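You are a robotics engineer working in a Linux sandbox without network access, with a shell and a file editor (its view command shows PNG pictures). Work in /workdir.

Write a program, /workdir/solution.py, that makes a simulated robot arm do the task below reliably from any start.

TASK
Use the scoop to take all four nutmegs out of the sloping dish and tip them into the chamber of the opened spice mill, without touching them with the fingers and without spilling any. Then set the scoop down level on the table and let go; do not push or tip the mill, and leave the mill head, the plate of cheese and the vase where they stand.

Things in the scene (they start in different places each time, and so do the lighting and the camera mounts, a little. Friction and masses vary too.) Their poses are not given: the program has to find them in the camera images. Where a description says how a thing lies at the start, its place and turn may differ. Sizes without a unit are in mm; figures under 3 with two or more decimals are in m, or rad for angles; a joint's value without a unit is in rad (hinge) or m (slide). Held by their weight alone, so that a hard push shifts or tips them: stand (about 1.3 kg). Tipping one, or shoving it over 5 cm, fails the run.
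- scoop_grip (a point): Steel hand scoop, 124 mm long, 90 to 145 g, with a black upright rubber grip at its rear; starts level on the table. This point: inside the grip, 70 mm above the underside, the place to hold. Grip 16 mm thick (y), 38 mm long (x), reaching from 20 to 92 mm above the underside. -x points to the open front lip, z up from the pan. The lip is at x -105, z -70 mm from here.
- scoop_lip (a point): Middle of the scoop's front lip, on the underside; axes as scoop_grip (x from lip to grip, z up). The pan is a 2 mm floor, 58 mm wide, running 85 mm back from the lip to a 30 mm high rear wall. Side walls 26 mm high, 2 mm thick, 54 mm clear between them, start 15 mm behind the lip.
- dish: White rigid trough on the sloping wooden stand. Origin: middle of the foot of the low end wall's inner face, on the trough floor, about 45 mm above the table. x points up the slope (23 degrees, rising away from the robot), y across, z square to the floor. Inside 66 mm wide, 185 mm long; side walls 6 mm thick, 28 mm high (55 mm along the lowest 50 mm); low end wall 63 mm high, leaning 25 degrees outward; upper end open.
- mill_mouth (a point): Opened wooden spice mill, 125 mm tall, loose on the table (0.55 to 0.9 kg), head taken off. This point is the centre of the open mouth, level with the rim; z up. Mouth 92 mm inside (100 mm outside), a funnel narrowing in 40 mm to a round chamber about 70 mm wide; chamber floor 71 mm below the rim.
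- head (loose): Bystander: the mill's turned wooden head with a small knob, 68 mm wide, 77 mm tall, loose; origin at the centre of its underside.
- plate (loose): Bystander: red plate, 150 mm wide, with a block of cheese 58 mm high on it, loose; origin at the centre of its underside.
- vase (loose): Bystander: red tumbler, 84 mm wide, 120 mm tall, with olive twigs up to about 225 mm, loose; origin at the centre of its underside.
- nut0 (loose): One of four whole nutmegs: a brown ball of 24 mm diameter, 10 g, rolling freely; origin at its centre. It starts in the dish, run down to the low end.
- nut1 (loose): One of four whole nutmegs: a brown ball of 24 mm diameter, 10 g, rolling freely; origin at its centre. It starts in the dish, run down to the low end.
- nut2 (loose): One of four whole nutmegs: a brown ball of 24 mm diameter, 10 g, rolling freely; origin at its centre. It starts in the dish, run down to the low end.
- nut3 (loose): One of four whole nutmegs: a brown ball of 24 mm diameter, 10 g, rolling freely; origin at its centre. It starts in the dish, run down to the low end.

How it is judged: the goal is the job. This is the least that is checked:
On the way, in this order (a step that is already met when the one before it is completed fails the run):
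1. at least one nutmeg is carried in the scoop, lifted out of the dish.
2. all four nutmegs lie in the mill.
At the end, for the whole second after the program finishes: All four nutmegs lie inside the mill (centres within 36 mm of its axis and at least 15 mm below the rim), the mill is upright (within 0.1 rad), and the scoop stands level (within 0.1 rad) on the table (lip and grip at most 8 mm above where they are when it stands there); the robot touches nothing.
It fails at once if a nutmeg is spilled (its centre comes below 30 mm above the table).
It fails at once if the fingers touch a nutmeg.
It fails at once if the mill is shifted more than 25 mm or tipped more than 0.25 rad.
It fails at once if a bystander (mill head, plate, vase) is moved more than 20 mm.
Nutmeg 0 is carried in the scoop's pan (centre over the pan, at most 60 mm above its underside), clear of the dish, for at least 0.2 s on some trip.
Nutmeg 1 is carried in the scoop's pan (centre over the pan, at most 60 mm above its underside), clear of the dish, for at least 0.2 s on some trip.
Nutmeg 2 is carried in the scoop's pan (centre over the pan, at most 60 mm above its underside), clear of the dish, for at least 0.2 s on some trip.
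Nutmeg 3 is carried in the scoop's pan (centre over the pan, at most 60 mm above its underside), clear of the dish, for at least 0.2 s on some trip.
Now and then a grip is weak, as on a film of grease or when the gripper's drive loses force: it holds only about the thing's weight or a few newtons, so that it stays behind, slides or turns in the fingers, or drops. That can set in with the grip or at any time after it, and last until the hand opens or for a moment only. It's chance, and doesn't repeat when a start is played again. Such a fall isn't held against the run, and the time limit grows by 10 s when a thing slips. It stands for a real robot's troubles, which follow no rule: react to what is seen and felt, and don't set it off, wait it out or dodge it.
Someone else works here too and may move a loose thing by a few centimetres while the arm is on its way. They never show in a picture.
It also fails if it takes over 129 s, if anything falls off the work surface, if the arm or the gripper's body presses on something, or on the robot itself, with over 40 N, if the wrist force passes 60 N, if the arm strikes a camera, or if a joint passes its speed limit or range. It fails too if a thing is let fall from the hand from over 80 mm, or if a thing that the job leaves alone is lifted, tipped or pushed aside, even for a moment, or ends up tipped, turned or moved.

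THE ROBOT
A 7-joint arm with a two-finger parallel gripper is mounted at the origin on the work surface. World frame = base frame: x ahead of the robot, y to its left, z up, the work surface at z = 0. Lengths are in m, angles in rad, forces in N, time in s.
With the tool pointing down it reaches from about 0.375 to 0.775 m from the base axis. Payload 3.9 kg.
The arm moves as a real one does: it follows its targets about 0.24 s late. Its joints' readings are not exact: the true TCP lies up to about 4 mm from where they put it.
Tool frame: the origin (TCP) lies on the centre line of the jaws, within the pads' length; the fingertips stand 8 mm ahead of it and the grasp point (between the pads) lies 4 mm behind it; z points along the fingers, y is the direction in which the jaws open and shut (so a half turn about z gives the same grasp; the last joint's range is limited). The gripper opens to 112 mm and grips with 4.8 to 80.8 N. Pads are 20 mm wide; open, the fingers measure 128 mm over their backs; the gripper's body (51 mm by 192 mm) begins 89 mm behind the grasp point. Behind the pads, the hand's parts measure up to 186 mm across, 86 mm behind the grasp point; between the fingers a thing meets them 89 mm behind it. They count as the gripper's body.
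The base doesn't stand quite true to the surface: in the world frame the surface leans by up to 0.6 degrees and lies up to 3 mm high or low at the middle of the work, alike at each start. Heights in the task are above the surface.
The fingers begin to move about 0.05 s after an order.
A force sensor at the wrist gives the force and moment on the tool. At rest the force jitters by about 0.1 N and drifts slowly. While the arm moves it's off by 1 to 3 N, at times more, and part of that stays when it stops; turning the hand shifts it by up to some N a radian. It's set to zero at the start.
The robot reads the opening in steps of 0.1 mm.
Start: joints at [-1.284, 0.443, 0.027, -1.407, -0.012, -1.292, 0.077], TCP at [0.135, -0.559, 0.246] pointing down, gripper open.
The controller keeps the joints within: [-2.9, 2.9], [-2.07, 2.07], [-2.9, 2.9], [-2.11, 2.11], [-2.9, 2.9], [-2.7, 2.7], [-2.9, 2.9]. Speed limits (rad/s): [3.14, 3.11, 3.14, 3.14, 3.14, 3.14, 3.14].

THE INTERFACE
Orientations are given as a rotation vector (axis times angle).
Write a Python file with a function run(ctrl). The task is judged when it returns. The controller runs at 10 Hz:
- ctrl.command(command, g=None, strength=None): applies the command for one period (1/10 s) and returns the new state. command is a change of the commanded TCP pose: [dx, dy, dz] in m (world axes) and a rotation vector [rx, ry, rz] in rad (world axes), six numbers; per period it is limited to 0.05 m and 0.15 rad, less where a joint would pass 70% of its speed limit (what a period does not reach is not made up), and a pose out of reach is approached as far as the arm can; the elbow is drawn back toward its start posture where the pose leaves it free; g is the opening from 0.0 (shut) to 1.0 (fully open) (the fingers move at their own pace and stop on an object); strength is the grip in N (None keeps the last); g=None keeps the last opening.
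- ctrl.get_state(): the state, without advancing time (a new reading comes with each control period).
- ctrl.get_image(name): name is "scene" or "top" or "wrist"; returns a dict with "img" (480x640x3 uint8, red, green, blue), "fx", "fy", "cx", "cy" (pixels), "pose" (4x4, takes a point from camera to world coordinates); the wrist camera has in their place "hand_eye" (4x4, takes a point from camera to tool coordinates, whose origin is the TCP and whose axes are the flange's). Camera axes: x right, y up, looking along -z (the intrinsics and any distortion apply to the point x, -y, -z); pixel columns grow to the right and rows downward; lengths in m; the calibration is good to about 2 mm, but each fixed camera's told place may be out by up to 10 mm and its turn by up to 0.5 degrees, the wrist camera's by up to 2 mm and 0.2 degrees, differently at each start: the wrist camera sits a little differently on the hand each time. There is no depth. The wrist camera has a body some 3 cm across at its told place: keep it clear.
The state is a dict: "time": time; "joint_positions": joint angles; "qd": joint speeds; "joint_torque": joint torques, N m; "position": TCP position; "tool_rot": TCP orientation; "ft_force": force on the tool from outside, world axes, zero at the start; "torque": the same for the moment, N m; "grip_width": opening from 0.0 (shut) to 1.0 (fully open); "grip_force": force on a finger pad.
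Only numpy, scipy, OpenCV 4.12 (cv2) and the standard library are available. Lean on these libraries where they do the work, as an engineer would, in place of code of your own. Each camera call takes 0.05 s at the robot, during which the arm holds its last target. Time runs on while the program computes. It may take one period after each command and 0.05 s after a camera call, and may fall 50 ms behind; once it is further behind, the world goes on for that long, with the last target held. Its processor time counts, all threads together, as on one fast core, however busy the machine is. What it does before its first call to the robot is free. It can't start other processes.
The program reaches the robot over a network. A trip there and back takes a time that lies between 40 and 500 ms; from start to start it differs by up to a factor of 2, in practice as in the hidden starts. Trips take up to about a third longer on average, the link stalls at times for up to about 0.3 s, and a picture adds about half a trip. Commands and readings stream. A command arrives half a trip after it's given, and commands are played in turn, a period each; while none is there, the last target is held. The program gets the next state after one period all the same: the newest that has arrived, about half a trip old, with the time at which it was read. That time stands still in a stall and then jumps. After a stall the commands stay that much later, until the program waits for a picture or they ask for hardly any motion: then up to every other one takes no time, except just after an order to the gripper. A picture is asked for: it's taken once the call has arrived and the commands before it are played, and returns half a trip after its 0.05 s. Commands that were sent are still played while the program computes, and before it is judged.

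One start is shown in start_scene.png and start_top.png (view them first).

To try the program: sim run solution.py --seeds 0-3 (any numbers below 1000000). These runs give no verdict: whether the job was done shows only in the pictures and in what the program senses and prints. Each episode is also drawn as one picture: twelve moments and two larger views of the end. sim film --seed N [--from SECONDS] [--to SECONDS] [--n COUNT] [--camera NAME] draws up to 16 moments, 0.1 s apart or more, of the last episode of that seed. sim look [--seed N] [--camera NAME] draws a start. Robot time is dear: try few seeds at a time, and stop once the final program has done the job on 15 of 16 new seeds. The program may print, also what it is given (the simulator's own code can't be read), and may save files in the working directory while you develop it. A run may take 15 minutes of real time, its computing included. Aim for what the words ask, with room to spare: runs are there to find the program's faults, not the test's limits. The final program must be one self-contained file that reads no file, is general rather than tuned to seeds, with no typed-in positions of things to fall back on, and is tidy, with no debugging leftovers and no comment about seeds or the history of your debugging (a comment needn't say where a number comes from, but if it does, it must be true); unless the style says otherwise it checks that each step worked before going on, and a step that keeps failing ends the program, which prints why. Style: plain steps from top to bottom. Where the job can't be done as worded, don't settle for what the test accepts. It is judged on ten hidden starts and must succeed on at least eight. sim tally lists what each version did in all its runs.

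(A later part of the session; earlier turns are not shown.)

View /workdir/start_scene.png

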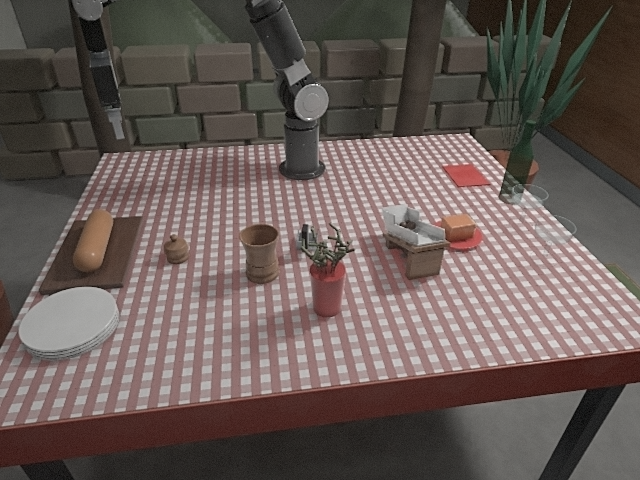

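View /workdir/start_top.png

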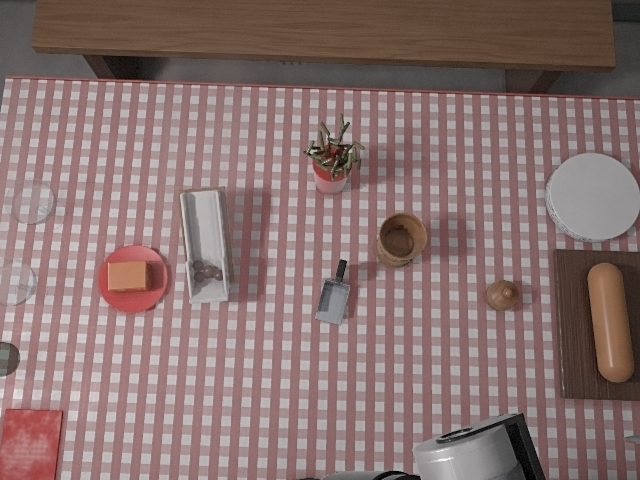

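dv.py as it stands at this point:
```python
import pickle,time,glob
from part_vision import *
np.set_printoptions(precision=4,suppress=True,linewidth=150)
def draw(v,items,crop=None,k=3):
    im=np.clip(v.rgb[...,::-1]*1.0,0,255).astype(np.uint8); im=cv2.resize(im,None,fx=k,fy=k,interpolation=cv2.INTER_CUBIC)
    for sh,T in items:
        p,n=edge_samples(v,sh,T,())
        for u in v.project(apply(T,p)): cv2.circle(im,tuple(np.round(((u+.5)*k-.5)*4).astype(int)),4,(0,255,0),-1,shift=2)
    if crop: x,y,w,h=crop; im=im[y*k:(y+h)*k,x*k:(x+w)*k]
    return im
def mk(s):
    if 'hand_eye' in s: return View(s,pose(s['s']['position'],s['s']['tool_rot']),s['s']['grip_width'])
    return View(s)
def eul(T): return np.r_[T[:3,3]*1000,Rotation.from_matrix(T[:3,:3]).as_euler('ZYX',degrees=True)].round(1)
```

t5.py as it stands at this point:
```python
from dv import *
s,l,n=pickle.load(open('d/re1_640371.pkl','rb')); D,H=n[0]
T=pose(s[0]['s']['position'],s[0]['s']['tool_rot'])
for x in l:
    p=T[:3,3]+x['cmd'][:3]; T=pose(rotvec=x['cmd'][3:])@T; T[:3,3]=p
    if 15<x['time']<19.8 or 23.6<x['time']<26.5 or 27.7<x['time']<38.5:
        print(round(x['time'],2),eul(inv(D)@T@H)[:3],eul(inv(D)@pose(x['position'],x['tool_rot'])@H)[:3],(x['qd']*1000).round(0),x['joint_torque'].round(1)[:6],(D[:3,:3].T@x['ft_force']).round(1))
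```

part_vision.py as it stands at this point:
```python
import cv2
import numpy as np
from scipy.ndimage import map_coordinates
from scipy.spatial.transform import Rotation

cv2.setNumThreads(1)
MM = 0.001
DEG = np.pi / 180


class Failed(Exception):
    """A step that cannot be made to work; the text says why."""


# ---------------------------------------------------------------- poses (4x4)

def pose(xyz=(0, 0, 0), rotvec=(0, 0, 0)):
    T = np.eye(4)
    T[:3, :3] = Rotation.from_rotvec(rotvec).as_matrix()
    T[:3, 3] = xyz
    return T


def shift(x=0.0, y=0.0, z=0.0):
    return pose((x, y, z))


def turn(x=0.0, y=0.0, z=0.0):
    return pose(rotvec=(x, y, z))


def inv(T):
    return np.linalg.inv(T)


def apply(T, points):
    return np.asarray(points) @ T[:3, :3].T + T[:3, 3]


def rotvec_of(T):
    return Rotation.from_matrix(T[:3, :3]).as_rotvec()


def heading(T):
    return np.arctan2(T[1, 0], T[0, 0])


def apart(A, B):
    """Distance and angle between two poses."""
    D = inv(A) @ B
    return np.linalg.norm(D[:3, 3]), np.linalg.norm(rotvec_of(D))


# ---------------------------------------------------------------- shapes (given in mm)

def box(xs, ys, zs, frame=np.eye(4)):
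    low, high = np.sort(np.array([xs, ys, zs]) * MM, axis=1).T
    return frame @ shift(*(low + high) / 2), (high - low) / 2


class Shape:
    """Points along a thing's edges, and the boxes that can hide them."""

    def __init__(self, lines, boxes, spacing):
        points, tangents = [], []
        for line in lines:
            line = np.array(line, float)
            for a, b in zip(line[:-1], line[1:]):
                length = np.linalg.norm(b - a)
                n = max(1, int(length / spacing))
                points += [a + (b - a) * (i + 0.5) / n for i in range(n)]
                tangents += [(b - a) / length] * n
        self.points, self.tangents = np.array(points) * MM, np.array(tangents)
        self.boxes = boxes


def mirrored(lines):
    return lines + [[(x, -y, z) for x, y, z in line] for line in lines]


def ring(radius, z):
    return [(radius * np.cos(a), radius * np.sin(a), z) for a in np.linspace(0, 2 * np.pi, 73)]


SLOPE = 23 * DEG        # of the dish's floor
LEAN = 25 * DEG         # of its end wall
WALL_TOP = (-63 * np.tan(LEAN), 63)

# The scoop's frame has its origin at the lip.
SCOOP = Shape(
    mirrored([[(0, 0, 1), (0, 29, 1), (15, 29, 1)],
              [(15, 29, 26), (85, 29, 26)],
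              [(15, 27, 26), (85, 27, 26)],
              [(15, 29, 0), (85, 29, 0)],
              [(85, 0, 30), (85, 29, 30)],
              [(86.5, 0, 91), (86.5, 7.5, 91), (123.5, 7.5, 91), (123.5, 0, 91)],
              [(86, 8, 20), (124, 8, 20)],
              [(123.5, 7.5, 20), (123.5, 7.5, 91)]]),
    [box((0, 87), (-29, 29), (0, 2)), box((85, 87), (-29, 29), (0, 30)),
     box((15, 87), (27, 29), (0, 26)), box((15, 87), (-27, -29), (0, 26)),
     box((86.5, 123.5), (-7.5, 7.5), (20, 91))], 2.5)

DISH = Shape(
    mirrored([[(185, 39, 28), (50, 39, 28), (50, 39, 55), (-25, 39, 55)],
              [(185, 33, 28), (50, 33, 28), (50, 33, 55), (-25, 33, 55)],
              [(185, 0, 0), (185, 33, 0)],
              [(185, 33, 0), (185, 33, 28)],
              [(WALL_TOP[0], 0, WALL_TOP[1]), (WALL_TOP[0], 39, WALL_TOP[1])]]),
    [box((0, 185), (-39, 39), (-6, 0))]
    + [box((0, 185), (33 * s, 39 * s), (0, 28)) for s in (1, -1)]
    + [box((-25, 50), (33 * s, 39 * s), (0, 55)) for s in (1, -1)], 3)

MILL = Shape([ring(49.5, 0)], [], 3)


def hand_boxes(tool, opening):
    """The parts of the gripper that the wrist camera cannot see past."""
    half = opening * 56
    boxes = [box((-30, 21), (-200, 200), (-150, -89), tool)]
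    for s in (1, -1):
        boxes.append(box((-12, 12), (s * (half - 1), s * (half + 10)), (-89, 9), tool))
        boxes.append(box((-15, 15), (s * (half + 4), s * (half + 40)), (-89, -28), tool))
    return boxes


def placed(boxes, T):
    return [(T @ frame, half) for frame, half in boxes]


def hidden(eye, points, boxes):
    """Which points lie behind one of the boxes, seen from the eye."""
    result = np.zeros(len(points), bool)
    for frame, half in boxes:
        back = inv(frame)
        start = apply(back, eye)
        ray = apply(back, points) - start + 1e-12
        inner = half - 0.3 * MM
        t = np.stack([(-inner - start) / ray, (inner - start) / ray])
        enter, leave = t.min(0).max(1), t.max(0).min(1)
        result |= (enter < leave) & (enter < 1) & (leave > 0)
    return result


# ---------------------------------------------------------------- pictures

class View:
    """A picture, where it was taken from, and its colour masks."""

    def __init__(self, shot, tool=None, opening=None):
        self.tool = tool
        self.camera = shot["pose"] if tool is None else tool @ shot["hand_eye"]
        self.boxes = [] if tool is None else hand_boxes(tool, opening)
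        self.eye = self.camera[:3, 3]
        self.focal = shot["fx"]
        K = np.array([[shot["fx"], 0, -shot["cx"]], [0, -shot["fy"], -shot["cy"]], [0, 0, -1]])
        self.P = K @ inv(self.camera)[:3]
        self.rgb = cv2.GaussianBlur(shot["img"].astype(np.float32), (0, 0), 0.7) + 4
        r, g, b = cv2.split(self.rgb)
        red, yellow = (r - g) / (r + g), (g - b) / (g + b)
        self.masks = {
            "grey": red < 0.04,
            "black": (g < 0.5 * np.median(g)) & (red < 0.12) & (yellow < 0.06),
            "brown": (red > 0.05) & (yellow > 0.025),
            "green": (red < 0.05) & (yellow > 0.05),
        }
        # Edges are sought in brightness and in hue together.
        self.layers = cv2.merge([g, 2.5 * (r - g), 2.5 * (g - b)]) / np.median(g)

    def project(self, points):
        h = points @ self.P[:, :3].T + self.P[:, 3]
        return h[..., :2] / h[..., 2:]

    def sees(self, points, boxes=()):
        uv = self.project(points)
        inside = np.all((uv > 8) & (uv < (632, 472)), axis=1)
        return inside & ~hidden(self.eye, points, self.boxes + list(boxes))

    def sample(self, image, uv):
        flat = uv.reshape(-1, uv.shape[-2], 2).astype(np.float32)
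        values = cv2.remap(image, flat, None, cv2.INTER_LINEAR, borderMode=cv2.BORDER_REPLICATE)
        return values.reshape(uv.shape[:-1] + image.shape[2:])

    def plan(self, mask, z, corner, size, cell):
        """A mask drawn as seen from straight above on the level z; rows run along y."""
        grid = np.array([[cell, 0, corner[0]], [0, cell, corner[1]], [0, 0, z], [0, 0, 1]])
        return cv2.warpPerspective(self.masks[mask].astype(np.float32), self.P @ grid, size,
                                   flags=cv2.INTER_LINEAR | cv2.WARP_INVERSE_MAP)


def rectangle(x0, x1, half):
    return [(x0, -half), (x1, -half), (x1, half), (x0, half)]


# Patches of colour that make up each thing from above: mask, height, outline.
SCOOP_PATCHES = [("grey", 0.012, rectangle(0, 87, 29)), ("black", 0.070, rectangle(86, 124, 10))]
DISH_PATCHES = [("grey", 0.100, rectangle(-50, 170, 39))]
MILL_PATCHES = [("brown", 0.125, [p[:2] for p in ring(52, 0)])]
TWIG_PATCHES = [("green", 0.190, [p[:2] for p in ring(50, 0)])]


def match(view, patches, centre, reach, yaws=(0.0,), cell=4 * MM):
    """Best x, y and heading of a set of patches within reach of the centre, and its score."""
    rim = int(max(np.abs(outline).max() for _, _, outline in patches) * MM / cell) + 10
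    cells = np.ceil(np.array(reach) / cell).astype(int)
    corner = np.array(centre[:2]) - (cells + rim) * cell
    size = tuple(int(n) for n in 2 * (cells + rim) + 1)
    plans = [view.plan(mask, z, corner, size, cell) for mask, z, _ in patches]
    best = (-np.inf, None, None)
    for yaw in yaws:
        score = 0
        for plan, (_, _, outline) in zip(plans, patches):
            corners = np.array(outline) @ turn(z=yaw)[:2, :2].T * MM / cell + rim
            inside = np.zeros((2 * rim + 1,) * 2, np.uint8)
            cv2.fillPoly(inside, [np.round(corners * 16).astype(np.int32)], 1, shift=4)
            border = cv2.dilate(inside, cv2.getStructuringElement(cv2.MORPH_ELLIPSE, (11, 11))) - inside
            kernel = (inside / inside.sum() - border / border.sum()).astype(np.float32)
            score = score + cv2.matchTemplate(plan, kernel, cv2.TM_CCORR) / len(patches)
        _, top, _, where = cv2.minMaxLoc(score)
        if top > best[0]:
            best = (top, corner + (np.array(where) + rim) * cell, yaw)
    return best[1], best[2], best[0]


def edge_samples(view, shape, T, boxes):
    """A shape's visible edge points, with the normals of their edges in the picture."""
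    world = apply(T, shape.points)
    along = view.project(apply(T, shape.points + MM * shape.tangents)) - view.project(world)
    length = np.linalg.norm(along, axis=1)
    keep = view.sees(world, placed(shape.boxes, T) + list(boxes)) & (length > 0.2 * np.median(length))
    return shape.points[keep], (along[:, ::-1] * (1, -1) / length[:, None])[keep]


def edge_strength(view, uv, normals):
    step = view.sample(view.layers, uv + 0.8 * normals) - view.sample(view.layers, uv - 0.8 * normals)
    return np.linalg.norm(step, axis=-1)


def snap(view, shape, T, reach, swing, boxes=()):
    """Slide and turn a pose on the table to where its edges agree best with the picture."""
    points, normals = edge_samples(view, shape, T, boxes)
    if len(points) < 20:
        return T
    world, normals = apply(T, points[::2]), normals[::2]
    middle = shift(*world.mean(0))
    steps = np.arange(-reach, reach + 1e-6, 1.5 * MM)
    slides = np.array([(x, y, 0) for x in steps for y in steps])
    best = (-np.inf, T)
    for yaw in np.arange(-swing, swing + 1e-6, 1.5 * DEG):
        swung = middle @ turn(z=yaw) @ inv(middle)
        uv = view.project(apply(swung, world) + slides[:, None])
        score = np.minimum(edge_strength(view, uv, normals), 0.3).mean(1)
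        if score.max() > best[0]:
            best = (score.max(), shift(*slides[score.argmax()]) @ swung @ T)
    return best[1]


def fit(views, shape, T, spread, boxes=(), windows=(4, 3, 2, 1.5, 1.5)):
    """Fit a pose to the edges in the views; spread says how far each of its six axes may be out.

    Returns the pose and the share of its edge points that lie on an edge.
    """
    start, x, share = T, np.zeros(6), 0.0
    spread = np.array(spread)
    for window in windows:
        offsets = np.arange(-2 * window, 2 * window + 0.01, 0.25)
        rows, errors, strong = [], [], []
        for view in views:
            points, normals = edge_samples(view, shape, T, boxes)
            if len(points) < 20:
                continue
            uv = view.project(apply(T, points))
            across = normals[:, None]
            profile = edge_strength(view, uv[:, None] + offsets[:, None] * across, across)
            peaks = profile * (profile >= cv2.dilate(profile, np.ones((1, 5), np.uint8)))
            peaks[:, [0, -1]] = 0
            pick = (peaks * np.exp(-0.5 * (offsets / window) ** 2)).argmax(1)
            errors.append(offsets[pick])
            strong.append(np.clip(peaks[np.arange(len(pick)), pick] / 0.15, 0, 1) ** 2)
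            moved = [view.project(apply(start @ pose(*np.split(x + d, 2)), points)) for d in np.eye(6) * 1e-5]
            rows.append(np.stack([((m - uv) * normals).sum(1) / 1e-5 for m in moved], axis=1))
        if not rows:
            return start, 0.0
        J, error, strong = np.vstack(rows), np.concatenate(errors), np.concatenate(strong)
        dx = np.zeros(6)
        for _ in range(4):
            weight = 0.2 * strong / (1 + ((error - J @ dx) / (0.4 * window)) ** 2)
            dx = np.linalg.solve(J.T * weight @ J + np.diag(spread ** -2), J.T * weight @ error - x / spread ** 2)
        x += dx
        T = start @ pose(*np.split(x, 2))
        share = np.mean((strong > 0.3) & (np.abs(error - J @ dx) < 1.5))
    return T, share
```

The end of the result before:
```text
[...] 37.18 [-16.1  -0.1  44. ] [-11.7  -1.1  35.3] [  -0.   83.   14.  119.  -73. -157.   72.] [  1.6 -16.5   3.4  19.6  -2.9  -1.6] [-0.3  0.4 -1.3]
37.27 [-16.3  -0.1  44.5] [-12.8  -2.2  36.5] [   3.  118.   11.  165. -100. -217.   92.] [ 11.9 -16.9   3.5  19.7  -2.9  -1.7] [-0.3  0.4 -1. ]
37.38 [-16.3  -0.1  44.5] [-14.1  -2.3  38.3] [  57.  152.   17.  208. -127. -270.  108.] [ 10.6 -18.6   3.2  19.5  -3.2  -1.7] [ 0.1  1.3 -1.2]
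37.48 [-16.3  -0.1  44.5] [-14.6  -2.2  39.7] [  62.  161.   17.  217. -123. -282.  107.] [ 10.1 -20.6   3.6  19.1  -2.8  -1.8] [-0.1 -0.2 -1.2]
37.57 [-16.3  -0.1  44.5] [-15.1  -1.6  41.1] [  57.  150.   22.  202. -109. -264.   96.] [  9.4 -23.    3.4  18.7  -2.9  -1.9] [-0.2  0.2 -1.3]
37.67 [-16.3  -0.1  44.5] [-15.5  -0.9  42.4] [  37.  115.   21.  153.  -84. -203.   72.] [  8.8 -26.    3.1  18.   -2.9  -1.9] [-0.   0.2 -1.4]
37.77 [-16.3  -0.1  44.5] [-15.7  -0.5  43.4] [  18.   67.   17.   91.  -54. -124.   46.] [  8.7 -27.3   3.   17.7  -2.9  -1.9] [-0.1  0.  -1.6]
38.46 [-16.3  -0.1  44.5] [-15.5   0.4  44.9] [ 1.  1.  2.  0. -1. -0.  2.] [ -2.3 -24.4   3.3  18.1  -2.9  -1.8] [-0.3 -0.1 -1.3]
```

```bash
cd /workdir; sed -i 's|"green": (red < 0.05) & (yellow > 0.05),|"green": (yellow > 0.035) \& (yellow - red > 0.02) \& (red < 0.07),|' part_vision.py
cat > t6.py <<'E'
from dv import *
s,l=pickle.load(open('d/p1.pkl','rb')); Y=np.arange(-40,41,4)*DEG; ims=[]
for f in sorted(glob.glob('looks/*')):
    v=View(dict(s[0],img=cv2.imread(f)[...,::-1].copy()))
    r=[match(v,p,(.58,0),(.3,.42),y) for p,y in ((SCOOP_PATCHES,Y),(DISH_PATCHES,Y),(MILL_PATCHES,[0]),(TWIG_PATCHES,[0]))]
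    S=shift(*r[0][0])@turn(z=r[0][1])@shift(.105); t=apply(inv(S),np.r_[r[3][0],0])
    print(f[7:9],*['%s %3d %.2f |'%((x[0]*1000).astype(int),x[1]/DEG,x[2]) for x in r],(t[:2]*1000).round(), round(1000*np.linalg.norm(np.maximum(abs(t[:2])-(.096,.026),0))))
    im=v.rgb[...,::-1].clip(0,255).astype(np.uint8).copy(); im[v.masks['green']]=(0,255,0)
    for x,P in zip(r,(SCOOP_PATCHES,DISH_PATCHES,MILL_PATCHES,TWIG_PATCHES)):
        for _,z,o in P: cv2.polylines(im,[v.project(apply(shift(*x[0],z)@turn(z=x[1]),np.c_[np.array(o)*MM,np.zeros(len(o))])).round().astype(np.int32)],True,(255,0,0))
    ims.append(im[110:350,120:510])
cv2.imwrite('m.png',np.vstack([np.hstack(ims[i:i+5]) for i in range(0,35,5)]))
E
python3 t6.py
cat > fk.py <<'E'
from dv import *
from scipy.optimize import least_squares
s,l=pickle.load(open('d/p1.pkl','rb')); l=l+pickle.load(open('d/re1_640371.pkl','rb'))[1]; l=l[::8]
def fk(q,p):
    return shift(z=p[0])@turn(z=q[0])@turn(y=q[1])@shift(z=p[1])@turn(z=q[2])@turn(y=-q[3])@shift(z=p[2])@turn(z=q[4])@turn(y=-q[5])@shift(z=p[3])
r=least_squares(lambda p:np.concatenate([fk(x['joint_positions'],p)[:3,3]-x['position'] for x in l]),[.36,.42,.4,.38]); print(r.x,abs(r.fun).max())
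E
python3 fk.py
```

View /workdir/m.png

```text
01 [371   0]  16 0.61 | [ 459 -227]   4 0.76 | [499 264]   0 0.82 | [716  52]   0 0.25 | [240. -45.] 145
02 [411  12]   8 0.61 | [463 192]   0 0.73 | [ 600 -184]   0 0.77 | [708  48]   0 0.23 | [193.  -6.] 97
03 [431 -47]   4 0.57 | [ 484 -215]  -4 0.72 | [592 124]   0 0.83 | [720 -68]   0 0.30 | [181. -40.] 86
04 [447  12]   0 0.57 | [491 200] -12 0.64 | [ 487 -208]   0 0.83 | [720 -43]   0 0.29 | [167. -56.] 77
05 [419   4]   8 0.57 | [ 423 -208]  -4 0.71 | [555 227]   0 0.80 | [716   0]   0 0.29 | [188. -45.] 94
06 [419 312] -12 0.45 | [504 268]  -4 0.72 | [ 520 -140]   0 0.85 | [696   4]   0 0.27 | [ 229. -244.] 255
10 [479  44]   8 0.57 | [472 219]  -8 0.65 | [ 555 -204]   0 0.81 | [716  -8]   0 0.25 | [121. -84.] 64
11 [419   8]  -4 0.66 | [455 260]  -8 0.70 | [ 483 -236]   0 0.82 | [704 -35]   0 0.35 | [181. -24.] 85
12 [411 100] -12 0.64 | [ 495 -140]  -4 0.73 | [539 260]   0 0.80 | [651  36]   0 0.24 | [143. -13.] 47
13 [459  64]   8 0.58 | [ 399 -148]  -8 0.77 | [604 223]   0 0.81 | [659  -4]   0 0.25 | [ 84. -95.] 69
14 [479  64]   0 0.60 | [ 516 -163]   0 0.74 | [607 231]   0 0.79 | [748  56]   0 0.33 | [163.  -8.] 67
15 [459   0]   0 0.49 | [548 168]  -8 0.68 | [ 584 -227]   0 0.78 | [659 -47]   0 0.22 | [ 95. -48.] 22
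16 [367  56]  -8 0.70 | [ 455 -192] -12 0.79 | [576 172]   0 0.79 | [692 -20]   0 0.32 | [226. -30.] 130
17 [411  -7]   8 0.59 | [435 168]  -4 0.78 | [ 504 -196]   0 0.86 | [647 -28]   0 0.27 | [126. -53.] 40
18 [467  20]  16 0.54 | [ 484 -159] -12 0.74 | [580 191]   0 0.82 | [728  -4]   0 0.31 | [138. -95.] 81
19 [375  24]   0 0.62 | [ 439 -144] -12 0.75 | [536 195]   0 0.85 | [659  24]   0 0.22 | [179.   0.] 83
20 [411 -39]   8 0.57 | [ 439 -211]   4 0.67 | [551 172]   0 0.86 | [692  83]   0 0.32 | [190.  84.] 110
21 [399 -31] -12 0.55 | [484 264]   0 0.64 | [ 611 -124]   0 0.77 | [679  24]   0 0.27 | [157. 113.] 106
22 [391   4]   8 0.61 | [ 476 -159]  -4 0.66 | [572 184]   0 0.81 | [740  -8]   0 0.34 | [238. -60.] 146
23 [439 -23]   0 0.61 | [564 219]  -8 0.75 | [ 588 -144]   0 0.83 | [736   4]   0 0.25 | [191.  28.] 95
24 [407  48]  -4 0.60 | [ 488 -204]  -4 0.77 | [596 223]   0 0.78 | [712 -47]   0 0.26 | [205. -75.] 119
25 [427 -23]  -4 0.46 | [484 184]  -4 0.79 | [ 512 -148]   0 0.90 | [688 -12]   0 0.17 | [154.  30.] 58
26 [407   8]  16 0.53 | [427 223]   4 0.69 | [ 568 -136]   0 0.84 | [671 -31]   0 0.31 | [ 138. -111.] 95
27 [443  40]  -4 0.67 | [ 544 -136]  -4 0.75 | [576 231]   0 0.78 | [692 -24]   0 0.26 | [147. -47.] 55
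28 [371  16]  -8 0.60 | [504 236] -12 0.67 | [ 528 -163]   0 0.82 | [675   0]   0 0.37 | [198.  26.] 102
29 [375  12]   8 0.63 | [439 268]  -8 0.64 | [551 400]   0 0.81 | [708   8]   0 0.26 | [223. -50.] 129
30 [431  16]  16 0.56 | [455 227]   4 0.67 | [ 528 -180]   0 0.82 | [675 -20]   0 0.24 | [ 120. -102.] 79
31 [387 -23]  -4 0.63 | [ 459 -248]   0 0.80 | [491 256]   0 0.84 | [688  16]   0 0.33 | [191.  61.] 102
32 [427  44]   8 0.59 | [ 536 -204]  -8 0.66 | [524 231]   0 0.83 | [716  52]   0 0.31 | [181. -32.] 86
33 [407   0]   8 0.60 | [ 443 -136] -12 0.69 | [596 223]   0 0.74 | [704  12]   0 0.36 | [190. -29.] 94
34 [419  12]  -8 0.44 | [416 223]   4 0.70 | [ 483 -140]   0 0.87 | [675 -20]   0 0.26 | [153.   4.] 57
35 [ 303 -231]  24 0.47 | [ 387 -204]   0 0.73 | [495 211]   0 0.85 | [704 -39]   0 0.22 | [339.  13.] 243
36 [431  44]   8 0.61 | [476 227]   4 0.75 | [ 564 -144]   0 0.79 | [688 -12]   0 0.30 | [141. -91.] 79
37 [415  32]   8 0.57 | [ 408 -268]   0 0.67 | [419 327]   0 0.75 | [708   0]   0 0.31 | [180. -72.] 96
38 [447  44] -24 0.60 | [491 236]   0 0.70 | [ 551 -256]   0 0.79 | [663 -31]   0 0.23 | [123.  18.] 27
39 [427 -31]  -4 0.57 | [ 480 -211]  -4 0.74 | [600 244]   0 0.79 | [708  24]   0 0.29 | [170.  75.] 89
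[0.2094 0.4694 0.3929 0.28  ] 0.040998758965551135
```

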